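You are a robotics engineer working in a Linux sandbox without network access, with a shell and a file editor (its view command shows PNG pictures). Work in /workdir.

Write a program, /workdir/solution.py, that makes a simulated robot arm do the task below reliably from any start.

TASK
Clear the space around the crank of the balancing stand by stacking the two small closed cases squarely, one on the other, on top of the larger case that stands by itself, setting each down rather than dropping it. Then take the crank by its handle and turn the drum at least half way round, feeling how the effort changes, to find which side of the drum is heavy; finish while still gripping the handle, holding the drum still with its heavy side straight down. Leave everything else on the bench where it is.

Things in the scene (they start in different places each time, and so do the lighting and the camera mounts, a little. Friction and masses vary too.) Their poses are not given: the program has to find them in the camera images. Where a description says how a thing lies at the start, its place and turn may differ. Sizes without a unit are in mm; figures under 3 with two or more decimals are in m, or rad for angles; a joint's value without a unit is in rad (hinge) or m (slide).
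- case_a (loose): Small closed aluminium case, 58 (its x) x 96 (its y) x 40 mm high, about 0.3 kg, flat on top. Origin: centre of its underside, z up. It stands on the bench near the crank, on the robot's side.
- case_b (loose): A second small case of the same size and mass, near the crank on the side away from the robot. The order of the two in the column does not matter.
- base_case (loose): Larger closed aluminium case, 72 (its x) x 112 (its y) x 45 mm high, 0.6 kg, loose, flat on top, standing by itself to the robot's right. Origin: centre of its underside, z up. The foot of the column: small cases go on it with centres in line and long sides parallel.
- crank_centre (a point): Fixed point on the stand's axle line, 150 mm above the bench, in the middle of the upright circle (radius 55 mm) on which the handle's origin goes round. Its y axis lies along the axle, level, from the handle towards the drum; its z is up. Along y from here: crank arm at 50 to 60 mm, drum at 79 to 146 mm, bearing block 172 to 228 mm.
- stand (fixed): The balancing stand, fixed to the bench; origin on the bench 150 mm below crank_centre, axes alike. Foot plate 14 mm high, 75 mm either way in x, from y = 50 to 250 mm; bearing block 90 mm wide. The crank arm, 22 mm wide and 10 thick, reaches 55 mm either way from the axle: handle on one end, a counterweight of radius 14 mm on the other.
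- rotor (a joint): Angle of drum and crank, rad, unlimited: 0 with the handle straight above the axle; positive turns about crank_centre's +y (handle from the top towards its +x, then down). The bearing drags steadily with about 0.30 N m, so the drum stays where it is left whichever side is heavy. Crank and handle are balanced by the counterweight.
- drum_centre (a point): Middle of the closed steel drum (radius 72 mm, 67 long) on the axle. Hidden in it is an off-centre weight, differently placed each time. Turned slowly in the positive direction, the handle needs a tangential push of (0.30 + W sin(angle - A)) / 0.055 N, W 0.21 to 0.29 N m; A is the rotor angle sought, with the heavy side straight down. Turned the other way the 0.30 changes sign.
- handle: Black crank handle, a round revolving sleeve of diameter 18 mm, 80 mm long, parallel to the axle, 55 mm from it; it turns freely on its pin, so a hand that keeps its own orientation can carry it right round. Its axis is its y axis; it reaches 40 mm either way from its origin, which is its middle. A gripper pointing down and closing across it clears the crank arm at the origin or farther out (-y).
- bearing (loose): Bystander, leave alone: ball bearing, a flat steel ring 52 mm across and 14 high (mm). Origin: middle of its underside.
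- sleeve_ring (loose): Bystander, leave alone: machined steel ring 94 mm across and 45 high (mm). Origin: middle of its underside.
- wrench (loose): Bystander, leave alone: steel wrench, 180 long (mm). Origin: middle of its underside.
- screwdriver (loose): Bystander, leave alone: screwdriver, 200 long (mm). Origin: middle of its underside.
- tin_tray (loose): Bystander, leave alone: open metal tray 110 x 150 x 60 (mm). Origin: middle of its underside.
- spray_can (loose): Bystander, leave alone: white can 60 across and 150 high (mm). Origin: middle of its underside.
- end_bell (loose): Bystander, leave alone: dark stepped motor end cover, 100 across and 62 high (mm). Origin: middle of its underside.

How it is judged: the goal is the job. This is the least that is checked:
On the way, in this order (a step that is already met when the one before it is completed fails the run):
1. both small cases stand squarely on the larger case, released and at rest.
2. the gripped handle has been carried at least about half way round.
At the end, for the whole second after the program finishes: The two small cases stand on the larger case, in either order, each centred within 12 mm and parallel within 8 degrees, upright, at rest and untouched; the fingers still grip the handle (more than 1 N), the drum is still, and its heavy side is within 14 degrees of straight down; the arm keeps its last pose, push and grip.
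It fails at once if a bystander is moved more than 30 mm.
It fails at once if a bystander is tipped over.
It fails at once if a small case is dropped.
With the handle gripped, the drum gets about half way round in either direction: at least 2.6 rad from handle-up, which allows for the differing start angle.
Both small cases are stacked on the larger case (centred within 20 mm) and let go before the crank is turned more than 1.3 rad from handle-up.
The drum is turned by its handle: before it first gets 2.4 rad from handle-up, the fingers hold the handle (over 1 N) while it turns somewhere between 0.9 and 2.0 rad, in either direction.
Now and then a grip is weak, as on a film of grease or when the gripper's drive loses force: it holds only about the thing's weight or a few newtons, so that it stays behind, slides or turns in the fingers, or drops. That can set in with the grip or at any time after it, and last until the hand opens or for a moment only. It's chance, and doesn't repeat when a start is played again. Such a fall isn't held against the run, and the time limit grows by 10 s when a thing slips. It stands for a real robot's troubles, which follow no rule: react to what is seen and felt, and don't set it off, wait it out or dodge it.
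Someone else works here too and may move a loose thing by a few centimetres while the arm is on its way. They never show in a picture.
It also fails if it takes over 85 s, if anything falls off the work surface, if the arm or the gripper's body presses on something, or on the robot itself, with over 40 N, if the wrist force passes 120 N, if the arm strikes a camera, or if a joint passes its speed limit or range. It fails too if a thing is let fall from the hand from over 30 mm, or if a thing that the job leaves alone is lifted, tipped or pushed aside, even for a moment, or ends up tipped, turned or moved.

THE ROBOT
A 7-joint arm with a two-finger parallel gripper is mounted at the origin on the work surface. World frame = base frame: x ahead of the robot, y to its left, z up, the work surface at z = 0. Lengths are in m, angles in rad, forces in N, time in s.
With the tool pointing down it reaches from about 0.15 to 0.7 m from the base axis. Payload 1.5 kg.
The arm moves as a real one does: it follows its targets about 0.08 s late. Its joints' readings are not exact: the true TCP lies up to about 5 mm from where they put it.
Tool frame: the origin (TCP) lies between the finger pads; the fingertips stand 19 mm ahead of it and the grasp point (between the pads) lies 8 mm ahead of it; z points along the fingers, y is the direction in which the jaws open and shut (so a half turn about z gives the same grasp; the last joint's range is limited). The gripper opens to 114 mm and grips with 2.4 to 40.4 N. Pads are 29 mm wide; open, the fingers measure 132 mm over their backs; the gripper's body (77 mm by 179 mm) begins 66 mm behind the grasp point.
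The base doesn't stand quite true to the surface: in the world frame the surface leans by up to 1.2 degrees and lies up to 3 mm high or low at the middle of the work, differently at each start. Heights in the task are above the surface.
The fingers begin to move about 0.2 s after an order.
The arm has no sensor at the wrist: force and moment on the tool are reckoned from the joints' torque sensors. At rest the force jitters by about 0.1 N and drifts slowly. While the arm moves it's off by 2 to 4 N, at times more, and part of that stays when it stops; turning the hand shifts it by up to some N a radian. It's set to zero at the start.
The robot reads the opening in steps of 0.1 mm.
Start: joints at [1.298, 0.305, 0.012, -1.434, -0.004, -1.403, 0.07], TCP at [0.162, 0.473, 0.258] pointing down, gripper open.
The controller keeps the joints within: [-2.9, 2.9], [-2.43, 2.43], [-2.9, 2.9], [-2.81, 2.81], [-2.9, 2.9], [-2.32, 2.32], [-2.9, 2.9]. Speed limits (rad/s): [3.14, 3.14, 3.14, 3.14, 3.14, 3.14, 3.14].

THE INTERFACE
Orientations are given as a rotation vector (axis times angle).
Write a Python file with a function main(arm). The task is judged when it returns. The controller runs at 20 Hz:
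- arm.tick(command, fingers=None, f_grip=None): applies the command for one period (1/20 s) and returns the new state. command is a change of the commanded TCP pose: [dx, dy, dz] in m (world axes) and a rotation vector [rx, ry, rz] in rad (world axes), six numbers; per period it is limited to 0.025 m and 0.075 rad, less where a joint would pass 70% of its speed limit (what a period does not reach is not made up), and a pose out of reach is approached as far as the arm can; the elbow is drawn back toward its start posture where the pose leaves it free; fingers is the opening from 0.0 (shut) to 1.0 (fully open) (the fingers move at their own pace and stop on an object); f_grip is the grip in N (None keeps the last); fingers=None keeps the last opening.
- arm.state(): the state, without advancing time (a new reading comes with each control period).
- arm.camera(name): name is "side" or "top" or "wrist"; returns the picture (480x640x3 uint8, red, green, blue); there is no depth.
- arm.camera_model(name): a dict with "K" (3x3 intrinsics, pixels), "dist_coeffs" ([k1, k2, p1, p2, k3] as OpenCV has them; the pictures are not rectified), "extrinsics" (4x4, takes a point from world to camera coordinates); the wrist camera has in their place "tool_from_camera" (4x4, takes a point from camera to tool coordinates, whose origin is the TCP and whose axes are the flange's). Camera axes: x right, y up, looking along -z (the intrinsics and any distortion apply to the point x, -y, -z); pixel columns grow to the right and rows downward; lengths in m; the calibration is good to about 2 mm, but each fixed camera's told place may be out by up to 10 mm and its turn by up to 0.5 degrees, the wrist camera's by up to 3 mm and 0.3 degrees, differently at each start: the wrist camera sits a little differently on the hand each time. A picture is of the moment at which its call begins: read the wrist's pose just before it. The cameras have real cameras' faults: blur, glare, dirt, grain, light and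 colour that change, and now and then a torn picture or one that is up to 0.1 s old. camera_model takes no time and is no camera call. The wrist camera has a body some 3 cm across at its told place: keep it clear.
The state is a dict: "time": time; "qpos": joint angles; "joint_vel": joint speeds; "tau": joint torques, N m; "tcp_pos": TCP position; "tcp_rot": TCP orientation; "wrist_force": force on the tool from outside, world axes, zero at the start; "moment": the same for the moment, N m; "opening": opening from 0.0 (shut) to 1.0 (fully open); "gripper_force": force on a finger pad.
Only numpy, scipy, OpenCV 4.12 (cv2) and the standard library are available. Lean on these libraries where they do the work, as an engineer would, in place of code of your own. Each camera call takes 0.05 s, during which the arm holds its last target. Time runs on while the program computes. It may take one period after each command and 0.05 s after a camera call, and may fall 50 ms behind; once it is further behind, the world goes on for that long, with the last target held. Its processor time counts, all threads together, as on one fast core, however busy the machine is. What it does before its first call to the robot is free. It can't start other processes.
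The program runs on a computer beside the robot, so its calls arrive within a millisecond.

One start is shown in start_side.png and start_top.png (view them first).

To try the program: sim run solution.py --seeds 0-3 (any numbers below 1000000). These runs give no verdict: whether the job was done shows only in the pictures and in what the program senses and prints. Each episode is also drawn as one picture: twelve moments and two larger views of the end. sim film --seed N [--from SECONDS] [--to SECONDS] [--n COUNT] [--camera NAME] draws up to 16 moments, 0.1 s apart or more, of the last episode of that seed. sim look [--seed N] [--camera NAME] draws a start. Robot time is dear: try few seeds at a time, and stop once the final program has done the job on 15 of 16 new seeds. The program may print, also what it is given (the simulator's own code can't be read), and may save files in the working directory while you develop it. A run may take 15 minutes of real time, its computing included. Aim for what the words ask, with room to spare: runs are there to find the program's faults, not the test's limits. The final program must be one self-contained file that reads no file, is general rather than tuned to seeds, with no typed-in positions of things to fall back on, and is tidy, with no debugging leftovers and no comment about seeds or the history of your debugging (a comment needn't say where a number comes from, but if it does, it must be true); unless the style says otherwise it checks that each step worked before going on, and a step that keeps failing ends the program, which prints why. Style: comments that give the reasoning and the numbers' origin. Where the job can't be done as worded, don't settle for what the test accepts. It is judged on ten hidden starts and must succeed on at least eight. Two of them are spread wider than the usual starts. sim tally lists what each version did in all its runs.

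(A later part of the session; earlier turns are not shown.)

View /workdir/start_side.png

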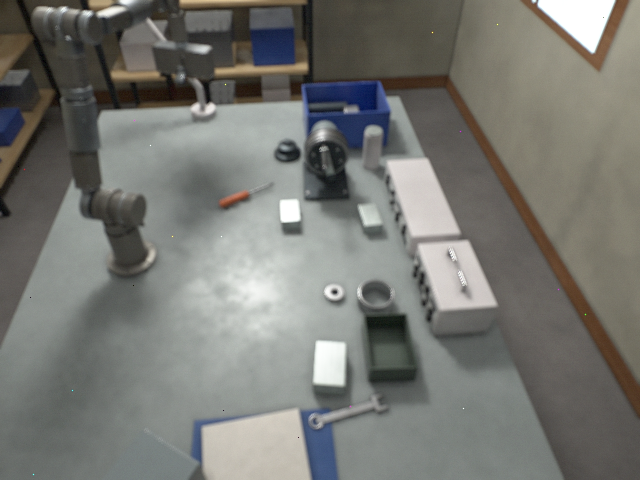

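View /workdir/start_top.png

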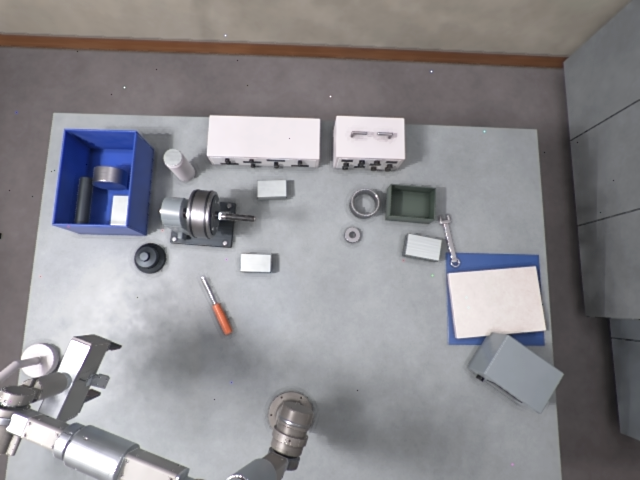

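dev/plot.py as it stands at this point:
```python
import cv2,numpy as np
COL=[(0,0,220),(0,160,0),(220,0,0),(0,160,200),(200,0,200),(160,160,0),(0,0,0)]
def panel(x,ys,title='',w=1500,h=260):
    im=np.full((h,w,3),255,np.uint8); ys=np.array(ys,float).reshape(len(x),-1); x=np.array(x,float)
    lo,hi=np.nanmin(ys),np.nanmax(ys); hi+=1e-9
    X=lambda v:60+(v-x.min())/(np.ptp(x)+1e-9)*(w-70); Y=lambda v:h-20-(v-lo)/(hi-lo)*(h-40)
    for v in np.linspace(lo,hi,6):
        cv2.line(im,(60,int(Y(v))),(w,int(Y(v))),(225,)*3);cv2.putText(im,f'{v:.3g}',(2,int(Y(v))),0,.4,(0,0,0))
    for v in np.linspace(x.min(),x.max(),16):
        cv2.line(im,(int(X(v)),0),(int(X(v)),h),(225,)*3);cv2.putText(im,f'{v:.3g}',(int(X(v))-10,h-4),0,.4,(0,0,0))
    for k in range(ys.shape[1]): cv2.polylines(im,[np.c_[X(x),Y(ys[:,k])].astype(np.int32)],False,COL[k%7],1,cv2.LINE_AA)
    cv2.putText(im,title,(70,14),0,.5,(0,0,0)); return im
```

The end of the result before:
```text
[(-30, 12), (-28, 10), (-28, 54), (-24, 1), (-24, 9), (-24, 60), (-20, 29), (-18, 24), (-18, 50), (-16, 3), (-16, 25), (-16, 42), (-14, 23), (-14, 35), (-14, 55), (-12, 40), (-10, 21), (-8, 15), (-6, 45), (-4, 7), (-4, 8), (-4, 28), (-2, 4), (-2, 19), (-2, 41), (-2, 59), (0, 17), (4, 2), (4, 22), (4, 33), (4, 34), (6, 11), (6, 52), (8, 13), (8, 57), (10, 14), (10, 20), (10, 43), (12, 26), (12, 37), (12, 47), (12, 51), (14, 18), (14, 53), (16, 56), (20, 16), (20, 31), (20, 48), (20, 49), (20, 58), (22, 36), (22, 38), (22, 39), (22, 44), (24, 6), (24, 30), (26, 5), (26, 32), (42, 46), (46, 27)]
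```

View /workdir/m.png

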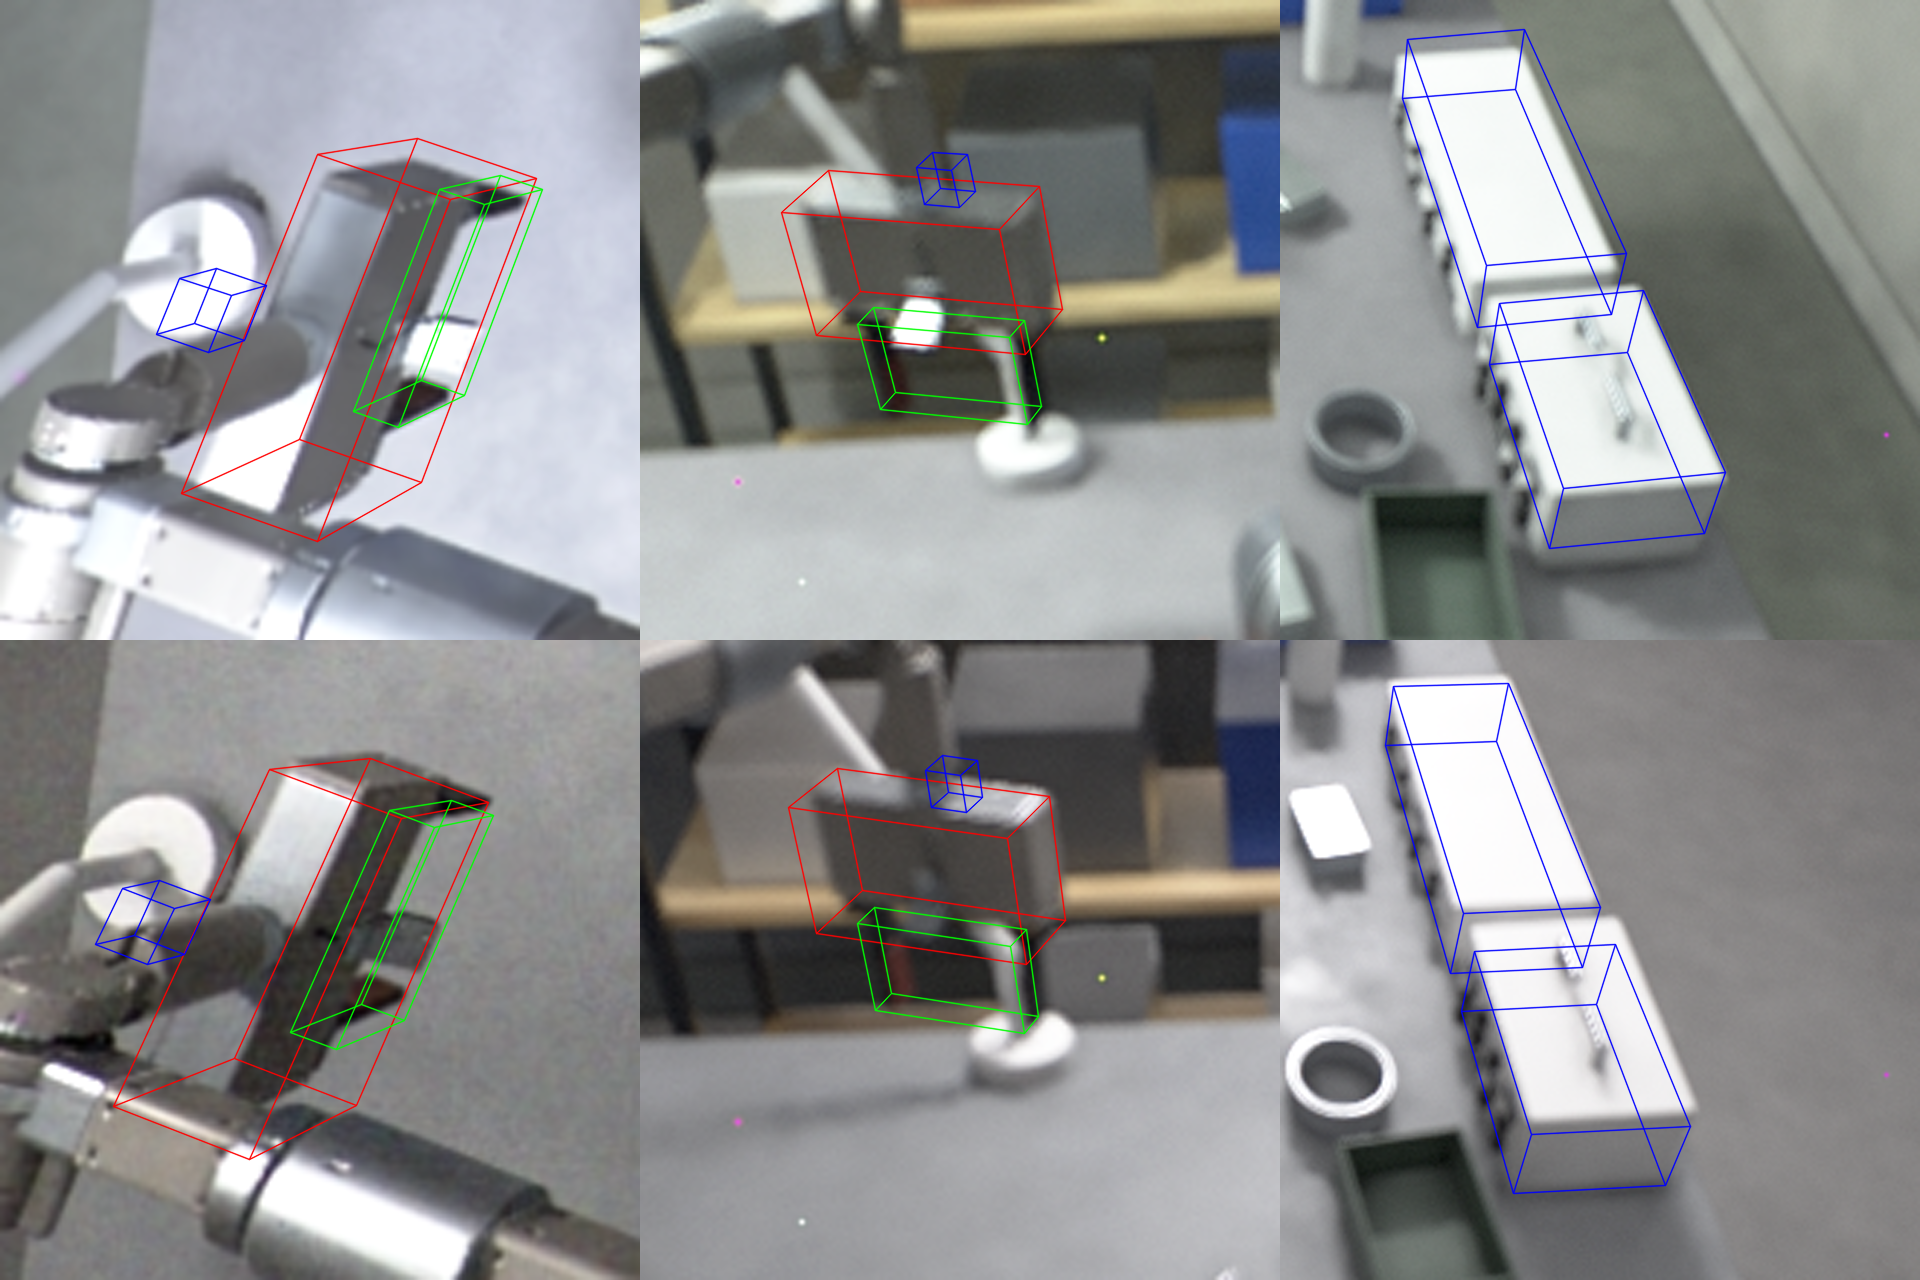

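```bash
cd /workdir; cat > solution.py <<'E'
"""Stack the two small cases on the large one, then crank the drum heavy side down.

The fixed top camera only says where to look: it may be 2 cm out.  Everything the
hand touches is measured with the wrist camera just beforehand, by fitting the known
shape to the picture's edges.  The heavy side is found from the force on the handle
over a turn each way, less what the sensor reads on the same circles in free air.

Units are m, rad, N and s.  The tool always points down, so a pose of the hand or of
a thing is [x, y, z, yaw].  A case's z is that of its top, its yaw that of its x axis.
"""
from itertools import product

import cv2
import numpy as np
from scipy.optimize import least_squares
from scipy.spatial.transform import Rotation

# Sizes from the task sheet.
SMALL = np.array([0.058, 0.096, 0.040])
LARGE = np.array([0.072, 0.112, 0.045])
AXLE_HEIGHT, CRANK, HANDLE_RADIUS, DRUM_RADIUS = 0.150, 0.055, 0.009, 0.072
DT, STROKE, GRASP_AHEAD, TIP_AHEAD = 0.05, 0.114, 0.008, 0.019

# A case is taken high up, which leaves 20 mm of pad on it and keeps the hand's body
# about 97 mm above the bench, over the low things around.
GRASP_DEPTH = 0.001        # TCP below the case's top
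HOVER = 0.065              # TCP above a case for a look: all of its top is in view
TRAVEL_FLOOR = 0.078       # lowest point in transit: tray and end bell are 60 to 62 high
MARGIN = 0.012             # wanted between the hand and anything it should not touch
GRIP_Y = -0.018            # along the handle: pads wholly on it, hand clear of the crank arm
CASE_GRIP, HANDLE_GRIP = 32.0, 40.0
TURN_RATE = 1.4            # rad/s
TRIES = 4

# The hand as boxes: (along tool x, along the jaws, above the TCP), low and high corner.
# Widths are the task sheet's; heights and the tab are estimated from camera pictures.
HAND_BOXES = [
    ((-0.035, -0.090, 0.058), (0.035, 0.090, 0.165)),    # body
    ((-0.060, -0.025, 0.058), (0.000, 0.025, 0.130)),    # tab on its back
    ((0.030, -0.025, 0.125), (0.088, 0.025, 0.168)),     # camera
    ((-0.045, -0.045, 0.165), (0.045, 0.045, 0.350)),    # wrist
    ((-0.015, -0.066, -0.019), (0.015, 0.066, 0.058)),   # open fingers
]


class Failure(Exception):
    """A step went wrong and is not worth another try."""


class Retry(Exception):
    """A step went wrong but may be tried again."""


def rot2(a):
    return np.array([[np.cos(a), -np.sin(a)], [np.sin(a), np.cos(a)]])


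def wrap(a, period=2 * np.pi):
    return (a + period / 2) % period - period / 2


def to_world(pose, points):
    """Points given in the frame of a pose, in the world."""
    points = np.asarray(points, float)
    xy = points[..., :2] @ rot2(pose[3]).T
    return np.concatenate([xy, points[..., 2:]], -1) + pose[:3]


def to_local(pose, points):
    d = np.asarray(points, float) - pose[:3]
    return np.concatenate([d[..., :2] @ rot2(pose[3]), d[..., 2:]], -1)


def raised(pose, z):
    return np.array([pose[0], pose[1], z, pose[3]])


def gap(a, b):
    """Level distance between two poses."""
    return float(np.hypot(*(a[:2] - b[:2])))


# ---------------------------------------------------------------- pictures

class View:
    """A picture without lens distortion, its projection, and which pixels show the scene."""

    def __init__(self, rgb, model, world_to_camera):
        K = np.array(model["K"])
        # The median removes hot pixels before they can pass for edges.
        self.rgb = cv2.undistort(cv2.medianBlur(rgb, 3), K, np.array(model["dist_coeffs"]))
        self.grey = cv2.cvtColor(self.rgb, cv2.COLOR_RGB2GRAY).astype(np.float32)
        self.grey = cv2.GaussianBlur(self.grey, (0, 0), 0.6)
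        self.P = K @ np.diag([1.0, -1.0, -1.0]) @ world_to_camera[:3]
        self.eye = np.linalg.inv(world_to_camera)[:3, 3]
        self.clear = np.zeros(self.grey.shape, np.float32)
        self.clear[6:-6, 6:-6] = 1

    def project(self, points):
        u = points @ self.P[:, :3].T + self.P[:, 3]
        return u[..., :2] / u[..., 2:]

    def hide(self, corners):
        """Mask out the convex body with these corners."""
        hull = cv2.convexHull(np.round(self.project(corners)).astype(np.int32))
        cv2.fillConvexPoly(self.clear, hull, 0)

    def sample(self, image, uv):
        return cv2.remap(image, uv.astype(np.float32), None, cv2.INTER_LINEAR)

    def slopes(self, points, normals, offsets):
        """Brightness slope across outline points, at the given pixel offsets outward.

        `normals` are the outline's level outward directions.  Returns the points in
        the picture, their normals there, the slopes, and which points are in view.
        """
        uv = self.project(points)
        along = self.project(points + 1e-3 * np.cross(normals, [0, 0, 1])) - uv
        along /= np.linalg.norm(along, axis=1, keepdims=True)
        out = along[:, ::-1] * [1, -1]
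        out *= np.sign(np.sum(out * (self.project(points + 1e-3 * normals) - uv), 1))[:, None]
        line = uv[:, None] + offsets[None, :, None] * out[:, None]
        slope = sum(self.sample(self.grey, line + (k * along + out)[:, None])
                    - self.sample(self.grey, line + (k * along - out)[:, None])
                    for k in (-2, 0, 2)) / 6
        return uv, out, slope, self.sample(self.clear, line).min(1) > 0.99


class Plane:
    """A level plane of a view, resampled square-on, for scoring straight edges.

    Every pixel within `span` of `centre` is a trial origin for a frame turned by `yaw`.
    """

    def __init__(self, view, centre, yaw, z, span, extent, step):
        self.step, self.m = step, int(span / step)
        self.n = n = self.m + int(extent / step) + 3
        grid = np.zeros((4, 3))
        grid[:2, :2] = rot2(yaw) * step
        grid[:, 2] = *(centre - grid[:2, :2] @ [n, n]), z, 1
        grey, clear = (cv2.warpPerspective(im, view.P @ grid, (2 * n + 1, 2 * n + 1),
                                           flags=cv2.INTER_LINEAR | cv2.WARP_INVERSE_MAP)
                       for im in (view.grey, view.clear))
        self.clear = cv2.erode(clear, None)
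        slopes = [cv2.Sobel(grey, -1, 1, 0, scale=1 / 8), cv2.Sobel(grey, -1, 0, 1, scale=1 / 8)]
        # Dividing by the strongest slope nearby makes faint and bright edges count alike;
        # the added 2 grey levels a pixel keep grain from doing so.
        weight = self.clear / (cv2.dilate(cv2.magnitude(*slopes), None) + 2.0)
        self.slopes = [s * weight for s in slopes]

    def edge(self, axis, at, start, stop):
        """For an edge at `at` on `axis`, running start..stop on the other axis: its
        mean slope along `axis` (-1 to 1) and the share of it in view, for each origin."""
        order = 1 if axis == 0 else -1
        box = (1, int((stop - start) / self.step) | 1)[::order]
        middle = (self.n + at / self.step, self.n + (start + stop) / 2 / self.step)[::order]
        slope, seen = (cv2.getRectSubPix(cv2.blur(im, box), (2 * self.m + 1,) * 2, middle)
                       for im in (self.slopes[axis], self.clear))
        return slope / (seen + 0.02), seen


def best_places(score, centre, yaws, step, count=1):
    """The best few [x, y, yaw, score], at least 4 cm apart, of the maps score(yaw)."""
    peaks = []
    for yaw in yaws:
        s = score(yaw)
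        rows, cols = np.nonzero((s >= cv2.dilate(s, np.ones((7, 7)))) & (s > 0.4 * s.max()))
        xy = centre + (np.c_[cols, rows] - len(s) // 2) * step @ rot2(yaw).T
        peaks.append(np.c_[xy, np.full(len(xy), yaw), s[rows, cols]])
    peaks, best = np.vstack(peaks), []
    while len(peaks) and len(best) < count:
        best.append(peaks[peaks[:, 3].argmax()])
        peaks = peaks[np.hypot(*(peaks[:, :2] - best[-1][:2]).T) > 0.04]
    return best


def fit_outline(view, outline, guess, sigma, reaches=(8, 4, 2.5)):
    """Move a model's outline onto the picture's edges.

    outline(params) gives points, outward normals and polarity (+1 brighter outside,
    -1 darker, 0 either); `sigma` says how far each parameter may stray from `guess`.
    Returns the parameters and, per point, 1 on an edge, 0 off it, nan out of view.
    """
    params, sigma = np.array(guess, float), np.array(sigma)
    for reach in reaches:
        points, normals, polarity = outline(params)
        offsets = np.arange(-reach, reach + 0.1, 0.25)
        uv, out, slope, seen = view.slopes(points, normals, offsets)
        slope = np.where(polarity[:, None] == 0, abs(slope), slope * polarity[:, None])
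        pick = (slope * np.exp(-0.5 * (offsets / reach) ** 2)).argmax(1)
        strength = np.maximum(slope[np.arange(len(pick)), pick], 0)
        target = uv + offsets[pick, None] * out
        weight = seen * strength / (strength + 1.5)

        def miss(p):
            return np.sum((view.project(outline(p)[0]) - target) * out, 1)

        def residuals(p):
            m = miss(p)
            # Grows ever more slowly beyond a pixel, so that stray edges have little say.
            return np.r_[weight * m / (1 + m ** 2) ** 0.3, (p - guess) / sigma]

        params = least_squares(residuals, params, x_scale=sigma, max_nfev=8).x
    return params, np.where(seen, (abs(miss(params)) < 1.3) & (strength > 1.0), np.nan)


def share(hits):
    """The share of an outline's visible points that lie on an edge."""
    return float(np.nansum(hits) / max(np.isfinite(hits).sum(), 8))


def segment(a, b, normal, polarity, count):
    return np.linspace(a, b, count), np.tile(normal, (count, 1)), np.full(count, polarity)


def outline_at(pose, parts):
    points, normals, polarity = (np.concatenate(x) for x in zip(*parts))
    return to_world(pose, points), to_world(np.r_[0, 0, 0, pose[3]], normals), polarity


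# ---------------------------------------------------------------- finding the cases

def search_cases(view, size, centre, z, span, yaws, step, count=1):
    """Likely poses of a case's top, each with a score from 0 to 1."""
    half = size[:2] / 2

    def score(yaw):
        plane = Plane(view, centre, yaw, z, span, half[1], step)
        total = 1.0
        for axis, side in product((0, 1), (-1, 1)):
            end = 0.92 * half[1 - axis]
            slope, seen = plane.edge(axis, side * half[axis], -end, end)
            # Aluminium is mostly brighter than what is around it, but not always.
            found = np.maximum(-side * slope, 0.6 * side * slope)
            trust = np.minimum(seen / 0.3, 1)
            total = total * (trust * found + (1 - trust) * 0.25 + 0.1)
        return total ** 0.25 - 0.1      # geometric mean: all four sides have to be there

    return [(np.array([x, y, z, yaw]), s)
            for x, y, yaw, s in best_places(score, centre, yaws, step, count)]


def fit_case(view, size, guess, sigma=(0.01, 0.01, 0.004, 0.1), reaches=(8, 4, 2.5)):
    """Refine a case's pose; the height comes from its size in the picture."""
    a, b = size[:2] / 2
    parts = [part for s in (-1, 1) for part in (
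        segment((s * a, -0.9 * b, 0), (s * a, 0.9 * b, 0), (s, 0, 0), 0, 28),
        segment((-0.85 * a, s * b, 0), (0.85 * a, s * b, 0), (0, s, 0), 0, 20))]
    pose, hits = fit_outline(view, lambda p: outline_at(p, parts), guess, sigma, reaches)
    return pose, share(hits)


def locate_case(view, size, guess, span=0.06, turn=0.6, **fit_options):
    """The case near `guess` in a wrist picture, or None."""
    step = np.clip((view.eye[2] - guess[2]) / 200, 0.0013, 0.002)
    yaws = guess[3] + np.arange(-turn, turn + 0.01, 0.05)
    for pose, score in search_cases(view, size, guess[:2], guess[2], span, yaws, step):
        pose, support = fit_case(view, size, pose, **fit_options)
        print(f"    case {pose.round(4)} score {score:.2f} support {support:.2f}")
        if score > 0.3 and support > 0.55:
            return pose
    return None


def greenness(view, pose):
    """How much greener a large case's surroundings are than the picture as a whole.
    The floor of the green tray has much the same outline as that case."""
    ring = [(x * LARGE[0], y * LARGE[1], 0) for x, y in product((-0.62, 0, 0.62), (-0.58, 0, 0.58))]
    around = view.sample(view.rgb, view.project(to_world(pose, ring))[None])[0]

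    def green(pixels):
        r, g, b = pixels.reshape(-1, 3).T + 10.0
        return np.median(2 * g / (r + b))

    return green(around) - green(view.rgb[::8, ::8])


# ---------------------------------------------------------------- finding the stand
# A stand is [x, y, z, yaw, crank angle], with its origin on the bench.

def crank_point(stand, angle, y=0.0, radius=CRANK):
    return to_world(stand, [radius * np.sin(angle), y, AXLE_HEIGHT + radius * np.cos(angle)])


def search_stand(view, centre, span, yaws, step, from_above):
    """Place the stand by its dark foot plate and the dark handle sticking out over it."""

    def score(yaw):
        plane = Plane(view, centre, yaw, 0.012, span, 0.13 if from_above else 0.25, step)
        if from_above:      # the drum hides all but the front of both sides
            sides = (plane.edge(0, 0.075, 0.055, 0.125)[0] - plane.edge(0, -0.075, 0.055, 0.125)[0]) / 2
            front = -plane.edge(1, 0.05, -0.07, 0.07)[0]
        else:               # the top camera has a clear view of the robot's side only
            sides = -plane.edge(0, -0.075, 0.055, 0.245)[0]
            front = -plane.edge(1, 0.05, -0.07, 0.0)[0]
        plane = Plane(view, centre, yaw, 0.203, span, 0.04, step)
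        handle = np.minimum(-plane.edge(0, -HANDLE_RADIUS, -0.038, 0.03)[0],
                            plane.edge(0, HANDLE_RADIUS, -0.038, 0.03)[0])
        handle = cv2.dilate(handle, np.ones((1, int(0.08 / step) | 1)))   # it may lean either way
        return np.cbrt(np.maximum(sides, 0) * np.maximum(front + 0.2, 0) * np.maximum(handle, 0))

    return [np.array([x, y, 0.0, yaw, 0.0]) for x, y, yaw, _ in best_places(score, centre, yaws, step, 3)]


def flanks(eye, x, z, radius, y0, y1, polarity, count):
    """The two outline edges of a cylinder along y, as seen from `eye`."""
    sight = np.arctan2(eye[0] - x, eye[2] - z)
    spread = np.arccos(radius / np.hypot(eye[0] - x, eye[2] - z))
    parts = []
    for s in (-1, 1):
        px, pz = x + radius * np.sin(sight + s * spread), z + radius * np.cos(sight + s * spread)
        parts.append(segment((px, y0, pz), (px, y1, pz), (s, 0, 0), polarity, count))
    return parts


def handle_parts(eye, x, z):
    return flanks(eye, x, z, HANDLE_RADIUS, -0.037, 0.03, 1, 24)


def stand_outline(view, stand):
    """Handle (the first 48 points), drum, foot plate and the plate's two front bolts."""
    eye = to_local(stand, view.eye)
    parts = handle_parts(eye, CRANK * np.sin(stand[4]), AXLE_HEIGHT + CRANK * np.cos(stand[4]))
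    parts += flanks(eye, 0, AXLE_HEIGHT, DRUM_RADIUS, 0.088, 0.137, 0, 16)
    ring = np.linspace(0, 2 * np.pi, 14, endpoint=False)
    ring = np.c_[np.cos(ring), np.sin(ring), 0 * ring]
    for s in (-1, 1):
        parts.append(segment((s * 0.075, 0.055, 0.014), (s * 0.075, 0.115, 0.014), (s, 0, 0), 1, 12))
        parts.append(segment((s * 0.070, 0.050, 0.0), (s * 0.030, 0.050, 0.0), (0, -1, 0), 1, 8))
        # The bolt heads' size and place are measured from wrist pictures.
        parts.append((0.007 * ring + [s * 0.060, 0.066, 0.020], ring, np.full(len(ring), -1)))
    return outline_at(stand, parts)


def scan_crank(view, stand, angles):
    """The crank angle at which the handle's two edges show best."""
    eye = to_local(stand, view.eye)

    def score(angle):
        parts = handle_parts(eye, CRANK * np.sin(angle), AXLE_HEIGHT + CRANK * np.cos(angle))
        _, _, slope, seen = view.slopes(*outline_at(stand, parts)[:2], np.array([-1.0, 0.0, 1.0]))
        slope = np.maximum(slope.max(1), 0) * seen
        return np.prod((slope / (slope + 4)).reshape(2, -1).mean(1))

    return max(angles, key=score)


def fit_stand(view, guess, angles, sigma):
    """Refine a stand and its crank angle, or None if the picture doesn't bear them out."""
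    guess = np.r_[guess[:4], scan_crank(view, guess, angles)]
    stand, hits = fit_outline(view, lambda p: stand_outline(view, p), guess, sigma)
    print(f"    stand {stand.round(4)} support {share(hits[:48]):.2f} {share(hits[48:]):.2f}")
    return stand if share(hits[:48]) > 0.5 and share(hits[48:]) > 0.3 else None


def stand_spheres(stand):
    """The stand as rows of [x, y, z, radius], for clearance checks."""
    rows = [(*crank_point(stand, stand[4], y), HANDLE_RADIUS) for y in np.arange(-0.04, 0.06, 0.008)]
    rows += [(*crank_point(stand, stand[4], 0.055, r), 0.015) for r in np.linspace(-CRANK, CRANK, 9)]
    rows += [(*crank_point(stand, a, y, DRUM_RADIUS), 0.0)
             for a, y in product(np.arange(0, 6.28, 0.2), (0.079, 0.112, 0.146))]
    rows += [(*crank_point(stand, 0, y, 0), 0.055) for y in (0.18, 0.22)]
    rows += [(*to_world(stand, (x, y, 0.014)), 0.0) for x, y in product(np.linspace(-0.075, 0.075, 7), (0.05, 0.08))]
    return np.array(rows)


def case_spheres(case, size):
    grid = product(np.linspace(-0.5, 0.5, 5) * size[0], np.linspace(-0.5, 0.5, 7) * size[1], [0])
    points = to_world(case, list(grid))
    return np.c_[points, np.zeros(len(points))]


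def clearance(poses, spheres, boxes):
    """The least distance between the boxes, carried through `poses`, and the spheres."""
    poses, boxes = np.atleast_2d(poses), np.array(boxes)
    d = spheres[None, :, :3] - poses[:, None, :3]
    c, s = np.cos(poses[:, 3:]), np.sin(poses[:, 3:])
    local = np.stack([c * d[..., 0] + s * d[..., 1], c * d[..., 1] - s * d[..., 0], d[..., 2]], -1)[:, :, None]
    outside = np.maximum(boxes[:, 0] - local, local - boxes[:, 1])
    distance = np.linalg.norm(np.maximum(outside, 0), axis=-1) + np.minimum(outside.max(-1), 0)
    return float((distance - spheres[:, 3:]).min())


# ---------------------------------------------------------------- the arm

def within_reach(pose):
    """Pull a pose in to where the elbow is still bent.  From a fit to logged joint angles:
    the shoulder is 0.202 up, the wrist 0.300 behind the TCP, and the links span 0.810."""
    limit = np.sqrt(0.795 ** 2 - (pose[2] + 0.300 - 0.202) ** 2)
    return np.r_[pose[:2] * min(1.0, limit / np.hypot(*pose[:2])), pose[2:]]


def tool_yaws(xy, yaw):
    """Of a jaw direction's two yaws, those the last joint can reach at xy, best first.
    Best has the camera toward the robot's right, which is away from the drum."""
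    bearing = np.arctan2(xy[1], xy[0])
    both = [bearing + wrap(yaw + k * np.pi - bearing) for k in (0, 1)]
    return sorted((a for a in both if abs(a - bearing) < 2.7), key=lambda a: abs(a + 1.4))


def ramped(steps, ramp):
    """Shares of a move for each period: an even pace with smooth ends."""
    shares = np.convolve(np.ones(max(int(np.ceil(steps)), 1)), np.hanning(ramp + 2)[1:-1])
    return shares / shares.sum()


class Hand:
    """The arm with its tool pointing down: moves, fingers and pictures."""

    def __init__(self, arm):
        self.arm = arm
        self.state = arm.state()
        self.watch = None       # called every period; raises Retry if the grip is lost
        self.sync()

    def measured(self):
        x_axis = Rotation.from_rotvec(self.state["tcp_rot"]).apply([1, 0, 0])
        bearing = np.arctan2(self.state["tcp_pos"][1], self.state["tcp_pos"][0])
        return np.r_[self.state["tcp_pos"], bearing + wrap(np.arctan2(x_axis[1], x_axis[0]) - bearing)]

    def sync(self):
        """At rest, take the measured pose as the target, so that errors don't add up."""
        self.pose = self.measured()
        self.rotation = Rotation.from_rotvec(self.state["tcp_rot"])

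    @property
    def force(self):
        return np.array(self.state["wrist_force"])

    @property
    def width(self):
        return self.state["opening"] * STROKE

    def step(self, pose, **fingers):
        rotation = Rotation.from_euler("xz", [np.pi, pose[3]])
        command = np.r_[pose[:3] - self.pose[:3], (rotation * self.rotation.inv()).as_rotvec()]
        self.state = self.arm.tick(command, **fingers)
        self.pose, self.rotation = np.array(pose), rotation
        if self.watch:
            self.watch()

    def wait(self, seconds):
        for _ in range(round(seconds / DT)):
            self.step(self.pose)

    def settle(self):
        """Wait out the arm's lag (0.08 s) and the age a picture may have (0.1 s)."""
        self.wait(0.2)
        for _ in range(8):
            if np.abs(self.state["joint_vel"]).max() < 0.05:
                break
            self.wait(DT)
        self.sync()

    def move(self, *waypoints, speed=0.35):
        """Go through the waypoints, only just rounding the corners, and come to rest."""
        steps, last = np.zeros((0, 4)), self.pose
        for point in waypoints:
            delta, last = point - last, point
            length = np.linalg.norm(delta[:3])
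            if length < 1e-4 and abs(delta[3]) < 1e-3:
                continue
            leg = np.outer(ramped(max(length / speed, abs(delta[3]) / 1.35) / DT,
                                  9 if length > 0.04 else 6), delta)
            if len(steps):
                steps[-3:] += leg[:3]
                leg = leg[3:]
            steps = np.vstack([steps, leg])
        for pose in self.pose + np.cumsum(steps, 0):
            self.step(pose)
        self.settle()

    def lower(self, z, speed, limit):
        """Go straight down to z; stop and return True if pushed back by `limit` N.

        speed(z) sets the pace.  The reading is off by some N and shifts as the joints
        start to move, so it is compared with the readings of a moment before."""
        history, pace, remaining = [self.force[2]] * 3, 0.0, 3
        while remaining:
            left = self.pose[2] - z
            pace = min(speed(self.pose[2]), pace + 0.025, np.sqrt(0.6 * max(left, 0)))
            remaining -= left < 1e-5
            self.step(raised(self.pose, max(z, self.pose[2] - pace * DT)))
            history.append(self.force[2])
            allowance = 2.5 if len(history) < 10 else 0.0
            if history[-1] - np.median(history[-12:-2]) > limit + allowance:
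                self.step(raised(self.pose, self.pose[2] + 1.2 * pace * DT))   # take back the lag
                return True
        return False

    def fingers(self, width, force=None, wait=True):
        """Set the opening and wait until the fingers, which start 0.2 s late, stop."""
        self.step(self.pose, fingers=min(width / STROKE, 1.0), f_grip=force)
        if wait:
            self.wait(0.25)
            for _ in range(40):
                before = self.width
                self.wait(2 * DT)
                if abs(self.width - before) < 0.0004:
                    break

    def top_view(self):
        model = self.arm.camera_model("top")
        # The median of three frames gets rid of grain and of a torn picture.
        rgb = np.median([self.arm.camera("top") for _ in range(3)], 0).astype(np.uint8)
        return View(rgb, model, np.array(model["extrinsics"]))

    def wrist_view(self):
        self.state = self.arm.state()
        rgb, model = self.arm.camera("wrist"), self.arm.camera_model("wrist")
        tool = np.eye(4)
        tool[:3, :3] = Rotation.from_rotvec(self.state["tcp_rot"]).as_matrix()
        tool[:3, 3] = self.state["tcp_pos"]
        view = View(rgb, model, np.linalg.inv(tool @ np.array(model["tool_from_camera"])))
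        view.clear[400:] = 0       # the hand's body fills the bottom of the picture
        for side in (-1, 1):
            inner, outer = side * (self.width / 2 - 0.004), side * (self.width / 2 + 0.016)
            finger = np.array(list(product((-0.019, 0.019), (inner, outer), (-0.06, 0.022), [1])))
            view.hide((finger @ tool.T)[:, :3])
        return view


# ---------------------------------------------------------------- the job

class Job:
    def __init__(self, arm):
        self.hand = Hand(arm)
        self.stand = None
        self.loose = []         # small cases still on the bench
        self.column = []        # the large case, then what stands on it
        self.held = None        # the case in the fingers, in the hand's frame
        self.bench = 0.0        # height of the bench by the stand

    def say(self, text):
        print(f"{self.hand.state['time']:5.1f} s  {text}")

    def attempt(self, step, *args):
        """Run a step until it works; end the job if it keeps failing."""
        for _ in range(TRIES):
            try:
                return step(*args)
            except Retry as trouble:
                self.say(f"{step.__name__}: {trouble}")
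                reason = trouble
        raise Failure(f"{step.__name__} failed {TRIES} times, last because {reason}")

    # ---- getting about

    def obstacles(self, but=None):
        cases = [(c, SMALL) for c in self.loose + self.column[1:]] + [(c, LARGE) for c in self.column[:1]]
        return np.vstack([stand_spheres(self.stand)] + [case_spheres(c, s) for c, s in cases if c is not but])

    def held_corners(self, grow=0.0):
        half = SMALL[:2] / 2 + grow
        return to_world(self.held, list(product((-half[0], half[0]), (-half[1], half[1]), (-SMALL[2], 0))))

    def boxes(self):
        if self.held is None:
            return HAND_BOXES
        corners = self.held_corners()
        return HAND_BOXES + [(corners.min(0), corners.max(0))]

    def travel(self, goal):
        """Go to `goal` by the shortest of some simple routes that clears everything known.

        A route rises above the low bystanders and may back away from the crank, along
        the axle, at either end."""
        start, goal = self.hand.pose, within_reach(goal)
        spheres, boxes = self.obstacles(), self.boxes()
        floor = self.bench + TRAVEL_FLOOR - min(low[2] for low, _ in boxes)
        away = np.r_[rot2(self.stand[3]) @ [0, -1], 0, 0]
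        routes = []
        for rise, back0, back1 in product((0, 0.04, 0.09, 0.18), (0, 0.05, 0.11), (0, 0.05, 0.11)):
            vias = [raised(start, max(start[2], floor + rise)), raised(goal, max(goal[2], floor + rise))]
            vias[1:1] = [vias[0] + back0 * away, vias[1] + back1 * away]
            routes.append(np.array([start] + [within_reach(v) for v in vias] + [goal]))
        routes.append(np.array([start, within_reach(raised(goal, max(start[2], goal[2], floor))), goal]))
        routes.append(np.array([start, within_reach(raised(start, max(start[2], goal[2], floor))), goal]))
        routes.sort(key=lambda r: sum(d + 0.04 * (d > 0.005) for d in np.linalg.norm(np.diff(r[:, :3], axis=0), axis=1)))
        wanted = min(1.5 * MARGIN, clearance([start, goal], spheres, boxes) - 0.002)
        for route in routes:
            legs = (np.linspace(a, b, 2 + int(np.linalg.norm((b - a) * [1, 1, 1, 0.1]) / 0.02))
                    for a, b in zip(route, route[1:]) if (a != b).any())
            if all(clearance(leg, spheres, boxes) > wanted for leg in legs):
                self.hand.move(*route[1:], speed=0.4 if self.held is None else 0.3)
                if np.linalg.norm(self.hand.pose[:3] - goal[:3]) > 0.008:   # a joint was at its speed limit
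                    self.hand.move(goal)
                return
        raise Failure("no clear way for the hand")

    def see_case(self, size, guess, **options):
        """Find a case from where the hand is, with a second picture if the first fails."""
        for _ in range(2):
            view = self.hand.wrist_view()
            if self.held is not None:
                view.hide(to_world(self.hand.measured(), self.held_corners(0.003)))
            case = locate_case(view, size, guess, **options)
            if case is not None:
                return case
        return None

    # ---- survey

    def survey(self):
        top = self.hand.top_view()
        # Searched: the arm's working area ahead, with the handle pointing roughly to the right.
        stands = search_stand(top, np.array([0.52, 0.05]), 0.28, np.radians(np.arange(-60, 61, 4)), 0.0035, False)
        view = self.find_stand(stands)
        self.find_small_cases(view, top)
        self.find_large_case(top)

    def find_stand(self, guesses):
        for self.stand in guesses:
            guess = self.stand
            # From here the camera is over the handle's tip and takes in the small cases too.
            self.travel(np.r_[to_world(guess, (0, 0.02, 0.30)), guess[3] - np.pi / 2])
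            for _ in range(2):
                view = self.hand.wrist_view()
                for near in search_stand(view, guess[:2], 0.05, guess[3] + np.arange(-0.15, 0.16, 0.03), 0.002, True)[:1]:
                    stand = fit_stand(view, near, np.arange(-1, 1, 0.02), (0.005, 0.005, 0.004, 0.05, 0.1))
                    if stand is not None:
                        self.stand, self.bench = stand, stand[2]
                        self.say(f"stand at {stand[:3].round(3)}, turned {stand[3]:.2f}, crank at {stand[4]:.2f}")
                        return view
        raise Failure("can't find the stand")

    def find_small_cases(self, view, top):
        """One case lies on each side of the crank; either camera may show it better."""
        yaws = self.stand[3] + np.radians(np.arange(-90, 90, 4))
        for side in (-1, 1):
            centre = to_world(self.stand, (side * 0.14, -0.03, SMALL[2]))
            found = search_cases(view, SMALL, centre[:2], centre[2], 0.09, yaws, 0.002)
            if not found or found[0][1] < 0.55:
                found += search_cases(top, SMALL, centre[:2], SMALL[2], 0.11, yaws, 0.003)
            case, score = max(found, key=lambda f: f[1], default=(None, 0))
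            if score < 0.3:
                raise Failure("can't find a small case beside the crank")
            self.loose.append(case)
            self.say(f"small case at {case.round(3)} score {score:.2f}")

    def find_large_case(self, top):
        found = search_cases(top, LARGE, np.array([0.5, -0.27]), LARGE[2], 0.29,
                             np.radians(np.arange(-90, 90, 5)), 0.0035, 8)
        found = [(p, s - 0.4 * (greenness(top, p) > 0.06)) for p, s in found
                 if 0.2 < np.hypot(*p[:2]) < 0.82 and all(gap(p, c) > 0.06 for c in self.loose)]
        for guess, _ in sorted(found, key=lambda f: -f[1])[:3]:
            # High enough to pass over any bystander, should the guess be wrong.
            self.travel(np.r_[guess[:2], 0.19, tool_yaws(guess, guess[3] + np.pi / 2)[0]])
            case = self.see_case(LARGE, guess, span=0.07)
            if case is not None and abs(case[2] - self.bench - LARGE[2]) < 0.018:
                self.column = [case]
                self.say(f"large case at {case.round(3)}")
                return
        raise Failure("can't find the large case")

    # ---- stacking

    def plan_grasp(self, case, avoid):
        """The TCP pose, opening and gripped width with which to take a case.

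        Across the case is best, as it leaves room to spare.  Where the handle leans
        over, the hand comes down to one side and the closing fingers draw the case
        across; failing that it spans the case's length."""
        spheres, options = self.obstacles(but=case), []
        for lengthwise in (0, 1):
            width = SMALL[lengthwise]
            yaws = tool_yaws(case, case[3] + (0 if lengthwise else np.pi / 2))
            shifts = product([0] if lengthwise else np.arange(-0.02, 0.021, 0.005), (-0.012, 0, 0.012))
            for (rank, yaw), (across, along) in product(enumerate(yaws), shifts):
                pose = np.r_[case[:2] + rot2(yaw) @ [along, across], case[2] - GRASP_DEPTH, yaw]
                room = clearance(np.linspace(pose, pose + [0, 0, 0.09, 0], 5), spheres, HAND_BOXES)
                cost = (4 * max(MARGIN - room, 0) + abs(across) + abs(along) + 0.04 * lengthwise + 0.02 * rank
                        + 0.1 * avoid.count(width) + 10 * gap(pose, within_reach(pose)))
                if room > 0.002:
                    options.append((cost, pose, min(width + 2 * abs(across) + 0.024, STROKE), width, room))
        if not options:
            raise Failure("no room for the hand at a small case")
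        best = min(options, key=lambda o: o[0])
        print(f"    grasp {best[1].round(3)} opening {best[2]:.3f} room {best[4]:.3f}")
        return best[1:4]

    def look_around(self, case):
        """Find a small case again, after it fell or was moved out of the close view."""
        self.hand.fingers(STROKE, wait=False)
        others = [c for c in self.loose if c is not case]
        yaw = self.hand.pose[3]
        for shift in (0.0, 0.07, -0.07):
            self.travel(np.r_[case[:2] + rot2(yaw) @ [shift, 0], 0.29, yaw])
            view = self.hand.wrist_view()
            found = search_cases(view, SMALL, case[:2], self.bench + SMALL[2], 0.15,
                                 np.radians(np.arange(-90, 90, 4)), 0.002, 4)
            if self.column:     # it may have come down on the column
                top = self.column[-1]
                found += search_cases(view, SMALL, top[:2], top[2] + SMALL[2], 0.04,
                                      np.radians(np.arange(-90, 90, 4)), 0.002)
            for pose, score in sorted(found, key=lambda f: -f[1]):
                pose, support = fit_case(view, SMALL, pose)
                print(f"    candidate {pose.round(3)} {score:.2f} {support:.2f}")
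                known = any(np.linalg.norm(pose[:3] - c[:3]) < 0.03 for c in others + self.column)
                if score > 0.4 and support > 0.55 and not known:
                    case[:] = pose
                    return
        raise Failure("a small case is lost, or no longer stands upright")

    def pick(self, case, blocked):
        hand = self.hand
        # Someone may have moved the case, so look from just above it until it is where expected.
        for _ in range(TRIES):
            grasp, opening, width = self.plan_grasp(case, blocked)
            hand.fingers(max(opening, 0.1), wait=False)
            self.travel(raised(grasp, case[2] + HOVER))
            seen = self.see_case(SMALL, case)
            if seen is None:
                self.look_around(case)
                continue
            moved, case[:] = gap(seen, case), seen
            grasp, opening, width = self.plan_grasp(case, blocked)
            if moved < 0.015 and abs(grasp[3] - hand.pose[3]) < 0.3:
                break
        else:
            raise Retry("can't get a steady view of the case")
        hand.fingers(opening, wait=False)
        hand.move(raised(grasp, case[2] + TIP_AHEAD + 0.014), speed=0.15)
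        if hand.lower(grasp[2], lambda z: 0.06, 7.0):
            blocked.append(width)
            hand.move(raised(hand.pose, case[2] + HOVER))
            raise Retry("the hand met something on the way down")
        hand.fingers(0.0, CASE_GRIP)
        if abs(hand.width - width) > 0.005 or hand.state["gripper_force"] < 0.5 * CASE_GRIP:
            trouble = f"poor grip: {hand.width * 1e3:.0f} mm, {hand.state['gripper_force']:.0f} N"
            self.let_go(opening)
            raise Retry(trouble)
        # The pads have centred the case and squared it up; its place along them is as seen.
        hand.sync()
        along, _, height = to_local(hand.pose, case[:3])
        self.held = np.array([along, 0.0, height, 0.0 if width == SMALL[1] else np.pi / 2])
        self.loose = [c for c in self.loose if c is not case]
        return width

    def let_go(self, opening):
        self.hand.watch, self.held = None, None
        self.hand.fingers(opening)
        self.hand.sync()
        self.hand.move(within_reach(self.hand.pose + [0, 0, HOVER, 0]), speed=0.25)

    def over_column(self, height, back=0.0):
        """The TCP pose that holds the case `height` above its place on the column,
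        and `back` behind it as the camera sees it."""
        top, options = self.column[-1], []
        # Aim between the large case and the one on it, so that errors are shared out.
        centre = np.mean([c[:2] for c in self.column], 0)
        turn = top[3] + np.mean([wrap(c[3] - top[3], np.pi) for c in self.column])
        for yaw in tool_yaws(top, turn - self.held[3]):
            pose = np.r_[centre - rot2(yaw) @ self.held[:2], top[2] + SMALL[2] - self.held[2], yaw]
            room = clearance([pose, pose + [0, 0, 0.04, 0]], self.obstacles(but=top), HAND_BOXES)
            options.append((room < 0.005, abs(yaw - self.hand.pose[3]), pose))
        pose = min(options, key=lambda o: o[:2])[2] + [0, 0, height, 0]
        for shift in np.linspace(back, 0, 5):
            shifted = pose - np.r_[rot2(pose[3]) @ [shift, 0], 0, 0]
            if clearance(shifted, self.obstacles(but=top), HAND_BOXES) > MARGIN:
                return shifted
        return pose

    def place(self, width):
        hand, size = self.hand, SMALL if len(self.column) > 1 else LARGE
        # Hanging back lets the camera see past the held case to the near half of the column.
        for _ in range(TRIES):
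            self.travel(self.over_column(0.035, back=0.04))
            top = self.column[-1]
            seen = self.see_case(size, top, sigma=(0.01, 0.01, 0.0005, 0.1))
            if seen is None:
                self.travel(self.over_column(0.10, back=0.10))
                seen = self.see_case(size, top, span=0.08, sigma=(0.01, 0.01, 0.0005, 0.1))
            if seen is None:
                continue
            change = seen - top
            if gap(seen, top) > 0.004 or abs(change[3]) > 0.05:
                self.say(f"the column has moved by {gap(seen, top) * 1e3:.0f} mm")
                for c in self.column:
                    c += change * [1, 1, 0, 1]
            if gap(seen, top) < 0.015 and np.hypot(*change[:2]) < 0.015:
                break
        else:
            raise Failure("can't see the column to stack on")
        target = self.over_column(0.0)
        hand.move(raised(target, target[2] + 0.028), speed=0.15)
        if gap(hand.pose, target) > 0.002:
            hand.move(raised(target, hand.pose[2]))
        if not hand.lower(target[2] - 0.012, lambda z: 0.04 if z > target[2] + 0.009 else 0.018, 3.5):
            hand.move(raised(target, target[2] + 0.035))
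            raise Failure("felt nothing under the case where the column should be")
        self.say(f"touched down {(hand.measured()[2] - target[2]) * 1e3:+.0f} mm from the expected height")
        placed = np.r_[to_world(hand.measured(), self.held[:3])[:2], top[2] + SMALL[2], target[3] + self.held[3]]
        self.let_go(max(width + 0.03, 0.1))
        return placed

    def stack(self, case, blocked):
        """Put one case on the column and check that it stands there squarely."""
        hand = self.hand
        width = self.pick(case, blocked)

        def still_held():
            if hand.width < width - 0.008:
                raise Retry("the case slipped out of the fingers")

        hand.watch = still_held
        try:
            case[:] = self.place(width)
        except Retry:
            case[:] = *hand.measured()[:2], self.bench + SMALL[2], hand.pose[3] + self.held[3]
            hand.watch, self.held = None, None
            hand.settle()
            self.look_around(case)
            self.loose.append(case)
            raise
        seen = self.see_case(SMALL, case, span=0.03, turn=0.3)
        if seen is None:
            self.look_around(case)
        else:
            case[:] = seen
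        base = self.column[0]
        off, askew = gap(case, base), abs(wrap(case[3] - base[3], np.pi))
        report = f"case stands {off * 1e3:.1f} mm and {np.degrees(askew):.1f} deg off the large one"
        if off > 0.008 or askew > np.radians(5) or abs(case[2] - self.column[-1][2] - SMALL[2]) > 0.015:
            self.loose.append(case)
            raise Retry(report)
        self.column.append(case)
        self.say(report)

    # ---- cranking

    def crank_pose(self, angle, lift=0.0):
        return np.r_[crank_point(self.stand, angle, GRIP_Y) + [0, 0, GRASP_AHEAD + lift], self.stand[3] - np.pi / 2]

    def sweep(self, centre, angle, turn, offset=None):
        """Carry the TCP round `centre` (changed in place) from `angle`, by `turn`.

        Given the force `offset`, the circle gives way to radial and axial force and
        so settles onto the crank's own.  Returns rows of [measured angle, tangential
        force] for the part at full speed, in which the drum's inertia plays no part."""
        hand, rows = self.hand, []
        side, axle = np.r_[rot2(self.stand[3])[:, 0], 0], np.r_[rot2(self.stand[3])[:, 1], 0]
        up = np.array([0, 0, 1.0])
        shares = ramped(abs(turn) / TURN_RATE / DT, 9)
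        for part in np.r_[shares, np.zeros(3)]:
            angle += part * turn
            hand.step(np.r_[centre + CRANK * (np.sin(angle) * side + np.cos(angle) * up), hand.pose[3]])
            arm = hand.measured()[:3] - centre
            actual = np.arctan2(arm @ side, arm @ up)
            radial = np.sin(actual) * side + np.cos(actual) * up
            if part > 0.99 * shares.max():
                rows.append((actual, hand.force @ np.cross(axle, radial), *hand.force))
            if offset is not None:
                load = hand.force - offset
                if np.linalg.norm(load) > 50:
                    raise Retry("the crank resists")
                centre += 4e-5 * ((load @ radial) * radial + (load @ axle) * axle)
        return np.array(rows)

    def rehearse(self):
        """What the force sensor reads when nothing is held, on a circle each way.

        A steady offset of the sensor, projected on the tangent, is a sine of the crank
        angle, just like the drum's weight; it is several N, as large as that weight's
        share.  It depends on how the hand is turned, so the circles are made with the
        hand turned as it will be, just high enough to miss the handle."""
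        lift = 2 * CRANK + HANDLE_RADIUS + TIP_AHEAD - GRASP_AHEAD + 0.02
        angle = 0.75 * np.pi
        self.hand.fingers(STROKE, wait=False)
        self.travel(self.crank_pose(angle, lift))
        centre = self.hand.pose[:3] - (crank_point(self.stand, angle) - crank_point(self.stand, 0, 0, 0))
        laps = [self.sweep(centre, angle, LAP), self.sweep(centre, angle + LAP, -LAP)]
        self.hand.settle()
        self.idle = [harmonics(lap)[0] for lap in laps]
        self.offset = np.vstack(laps)[:, 2:].mean(0)
        print("    idle", np.round(self.idle, 2), self.offset.round(2))

    def grip_handle(self, doubt):
        """Look where the handle is, to within `doubt` of the angle last known, and take it."""
        hand = self.hand
        hand.fingers(STROKE, wait=False)
        self.travel(np.r_[to_world(self.stand, (0, 0.0, 0.27)), self.stand[3] - np.pi / 2])
        stand = fit_stand(hand.wrist_view(), self.stand, self.stand[4] + np.arange(-doubt, doubt, 0.02),
                          (0.002, 0.002, 0.002, 0.02, 0.1))
        if stand is None:
            raise Retry("can't make out the handle")
        self.stand = stand
        grip = self.crank_pose(stand[4])
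        hand.fingers(0.05, wait=False)
        hand.move(raised(grip, hand.pose[2]), raised(grip, grip[2] + 0.03), speed=0.2)
        hand.move(raised(grip, hand.pose[2]))
        if hand.lower(grip[2], lambda z: 0.06, 7.0):
            self.let_go(0.05)
            raise Retry("the hand met something on the way down")
        hand.fingers(0.0, HANDLE_GRIP)
        hand.sync()
        self.say(f"handle gripped: {hand.width * 1e3:.1f} mm, {hand.state['gripper_force']:.0f} N")

    def balance(self):
        hand = self.hand
        self.grip_handle(0.5)
        angle = self.stand[4]
        centre = hand.pose[:3] - (crank_point(self.stand, angle) - crank_point(self.stand, 0, 0, 0))
        waves = []
        hand.wrist_view()
        for sense, idle in zip((1, -1), self.idle):
            before = centre.copy()
            lap = self.sweep(centre, angle, sense * LAP, self.offset)
            angle += sense * LAP
            wave, scatter = harmonics(lap)
            waves.append(idle - wave)
            self.say(f"lap {waves[-1].round(2)} scatter {scatter:.2f} centre moved {((centre - before) * 1e3).round(1)}")
            hand.wrist_view()
        _, s, c = np.mean(waves, 0)
        heavy = np.arctan2(-c, s)
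        self.say(f"heavy side down at {heavy:.2f}, W {np.hypot(s, c) * CRANK:.3f}")
        self.sweep(centre, angle, wrap(heavy - angle), self.offset)
        hand.wait(0.4)
        hand.wrist_view()

    def run(self):
        self.survey()
        # The case nearer the column goes first, while the column is still low.
        for case in sorted(self.loose, key=lambda c: gap(c, self.column[0])):
            self.attempt(self.stack, case, [])
        self.rehearse()
        self.attempt(self.balance)
        self.say("done")


LAP = 2 * np.pi + 0.6


def harmonics(lap):
    """Fit k + s sin(angle) + c cos(angle) to a lap's tangential force; also the scatter."""
    basis = np.c_[np.ones(len(lap)), np.sin(lap[:, 0]), np.cos(lap[:, 0])]
    wave = np.linalg.lstsq(basis, lap[:, 1], rcond=None)[0]
    return wave, float(np.std(lap[:, 1] - basis @ wave))


def main(arm):
    cv2.setNumThreads(1)
    job = Job(arm)
    try:
        job.run()
    except Failure as why:
        job.say(f"stopped: {why}")
E
cat > dev/run.py <<'E'
import pickle,time,traceback,numpy as np
class Rec:
    def __init__(s,arm): s.a=arm;s.log=[];s.pics=[]
    def tick(s,c,**k):
        st=s.a.tick(c,**k);s.log.append(dict(st,cmd=np.array(c),**k));return st
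    def state(s): return s.a.state()
    def camera_model(s,n): return s.a.camera_model(n)
    def camera(s,n):
        st=s.a.state();im=s.a.camera(n);s.pics.append(dict(cam=n,s=st,im=im));return im
S={};exec(compile(open('/workdir/solution.py').read(),'solution.py','exec'),S)
def main(arm):
    r=Rec(arm);fits=[];fo=S['fit_outline']
    def spy(view,outline,*a,**k):
        p,h=fo(view,outline,*a,**k);fits.append((len(r.pics)-1,view.project(outline(p)[0]),h,view.clear>0,p));return p,h
    S['fit_outline']=spy
    try: S['main'](r)
    except Exception: traceback.print_exc();print(traceback.format_exc())
    finally:
        S['fit_outline']=fo
        f=f'data/r{int(time.time())%1000000}.pkl';print(f)
        pickle.dump(dict(log=r.log,pics=r.pics,fits=fits,models={c:arm.camera_model(c) for c in ['top','side','wrist']}),open(f,'wb'))
E
cat > dev/show.py <<'E'
import pickle,glob,sys,cv2,numpy as np
from plot import *
f=sys.argv[1] if len(sys.argv)>1 else sorted(glob.glob('data/r*.pkl'))[-1]
d=pickle.load(open(f,'rb'));m=d['models']['wrist'];ims=[]
for i,p in enumerate(d['pics']):
    if p['cam']!='wrist':continue
    im=cv2.undistort(p['im'][...,::-1].copy(),m['K'],m['dist_coeffs'])
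    for j,uv,h,cl,_ in d['fits']:
        if j==i:
            cv2.drawContours(im,cv2.findContours(cl.astype(np.uint8),1,2)[0],-1,(200,200,0),1)
            for u,k in zip(uv,h): cv2.circle(im,(int(u[0]*16),int(u[1]*16)),18,(0,255,0) if k==1 else (0,0,255) if k==0 else (255,0,0),-1,cv2.LINE_AA,4)
    cv2.putText(im,f"{i} t={p['s']['time']:.1f}",(5,470),0,.7,(0,255,255),2);ims.append(im)
ims=ims[int(sys.argv[2]) if len(sys.argv)>2 else 0:][:12]
while len(ims)%3:ims.append(ims[0]*0)
cv2.imwrite('m.png',np.vstack([np.hstack(ims[i:i+3]) for i in range(0,len(ims),3)]))
g=lambda k:np.array([l[k] for l in d['log']]);t=g('time')
cv2.imwrite('p.png',np.vstack([panel(t,g('wrist_force'),'F',1900,400),panel(t,g('tcp_pos'),'pos',1900),panel(t,np.c_[g('opening')*114,g('gripper_force')],'grip',1900)]))
E
sim run dev/run.py --seeds 1 && python3 dev/show.py
```

```text
seed 1: ran (59.21 s, 0.81 s of it while the program computed)
  peaks (forces smoothed over 0.04 s; joint_speed as a share of its limit): {'wrist_N': 25.96, 'joint_speed': 0.36}
  printed:
        stand [ 0.5242  0.1702  0.0062  0.4675 -0.7753] support 0.94 0.50
      3.0 s  stand at [0.524 0.17  0.006], turned 0.47, crank at -0.78
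      3.0 s  small case at [0.409 0.075 0.04  0.433] score 0.73
      3.0 s  small case at [0.639 0.169 0.04  0.502] score 0.77
        case [ 0.5608 -0.3341  0.034   0.1737] score 0.43 support 1.00
      5.7 s  large case at [ 0.561 -0.334  0.034  0.174]
        grasp [ 0.404  0.073  0.039 -1.138] opening 0.092 room 0.012
        case [0.4186 0.0684 0.033  0.4344] score 0.44 support 0.75
        grasp [ 0.409  0.064  0.032 -1.136] opening 0.102 room 0.012
        case [ 0.5593 -0.3352  0.0338  0.1637] score 0.59 support 1.00
     14.3 s  touched down +2 mm from the expected height
        case [ 0.5619 -0.3346  0.0766  0.1751] score 0.68 support 0.90
     16.0 s  case stands 1.2 mm and 0.1 deg off the large one
        grasp [ 0.639  0.169  0.039 -1.068] opening 0.082 room 0.040
        case [0.6488 0.164  0.0311 0.5073] score 0.43 support 0.72
        grasp [ 0.649  0.164  0.03  -1.064] opening 0.082 room 0.047
        case [ 0.564  -0.3359  0.076   0.1725] score 0.57 support 0.76
     24.9 s  touched down +2 mm from the expected height
        case [ 0.5631 -0.3344  0.1153  0.1642] score 0.75 support 1.00
     26.6 s  case stands 2.3 mm and 0.5 deg off the large one
        idle [[-1.78 -0.1  -2.94]
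     [ 1.11 -0.1  -2.49]] [-4.93  3.84  0.12]
        stand [ 0.5242  0.1703  0.0047  0.4722 -0.8002] support 0.96 0.38
     44.2 s  handle gripped: 17.5 mm, 40 N
     49.8 s  lap [ 7.05 -2.88  1.75] scatter 1.57 centre moved [-11.6  -6.2 -16.7]
     55.3 s  lap [-5.98 -3.91 -0.36] scatter 0.69 centre moved [-4.4 -4.1 -1. ]
     55.3 s  heavy side down at -2.94, W 0.191
     57.9 s  done
    data/r214462.pkl
seed 1 drawn, picture: /workdir/pics/film_4_1.png
1 run
```

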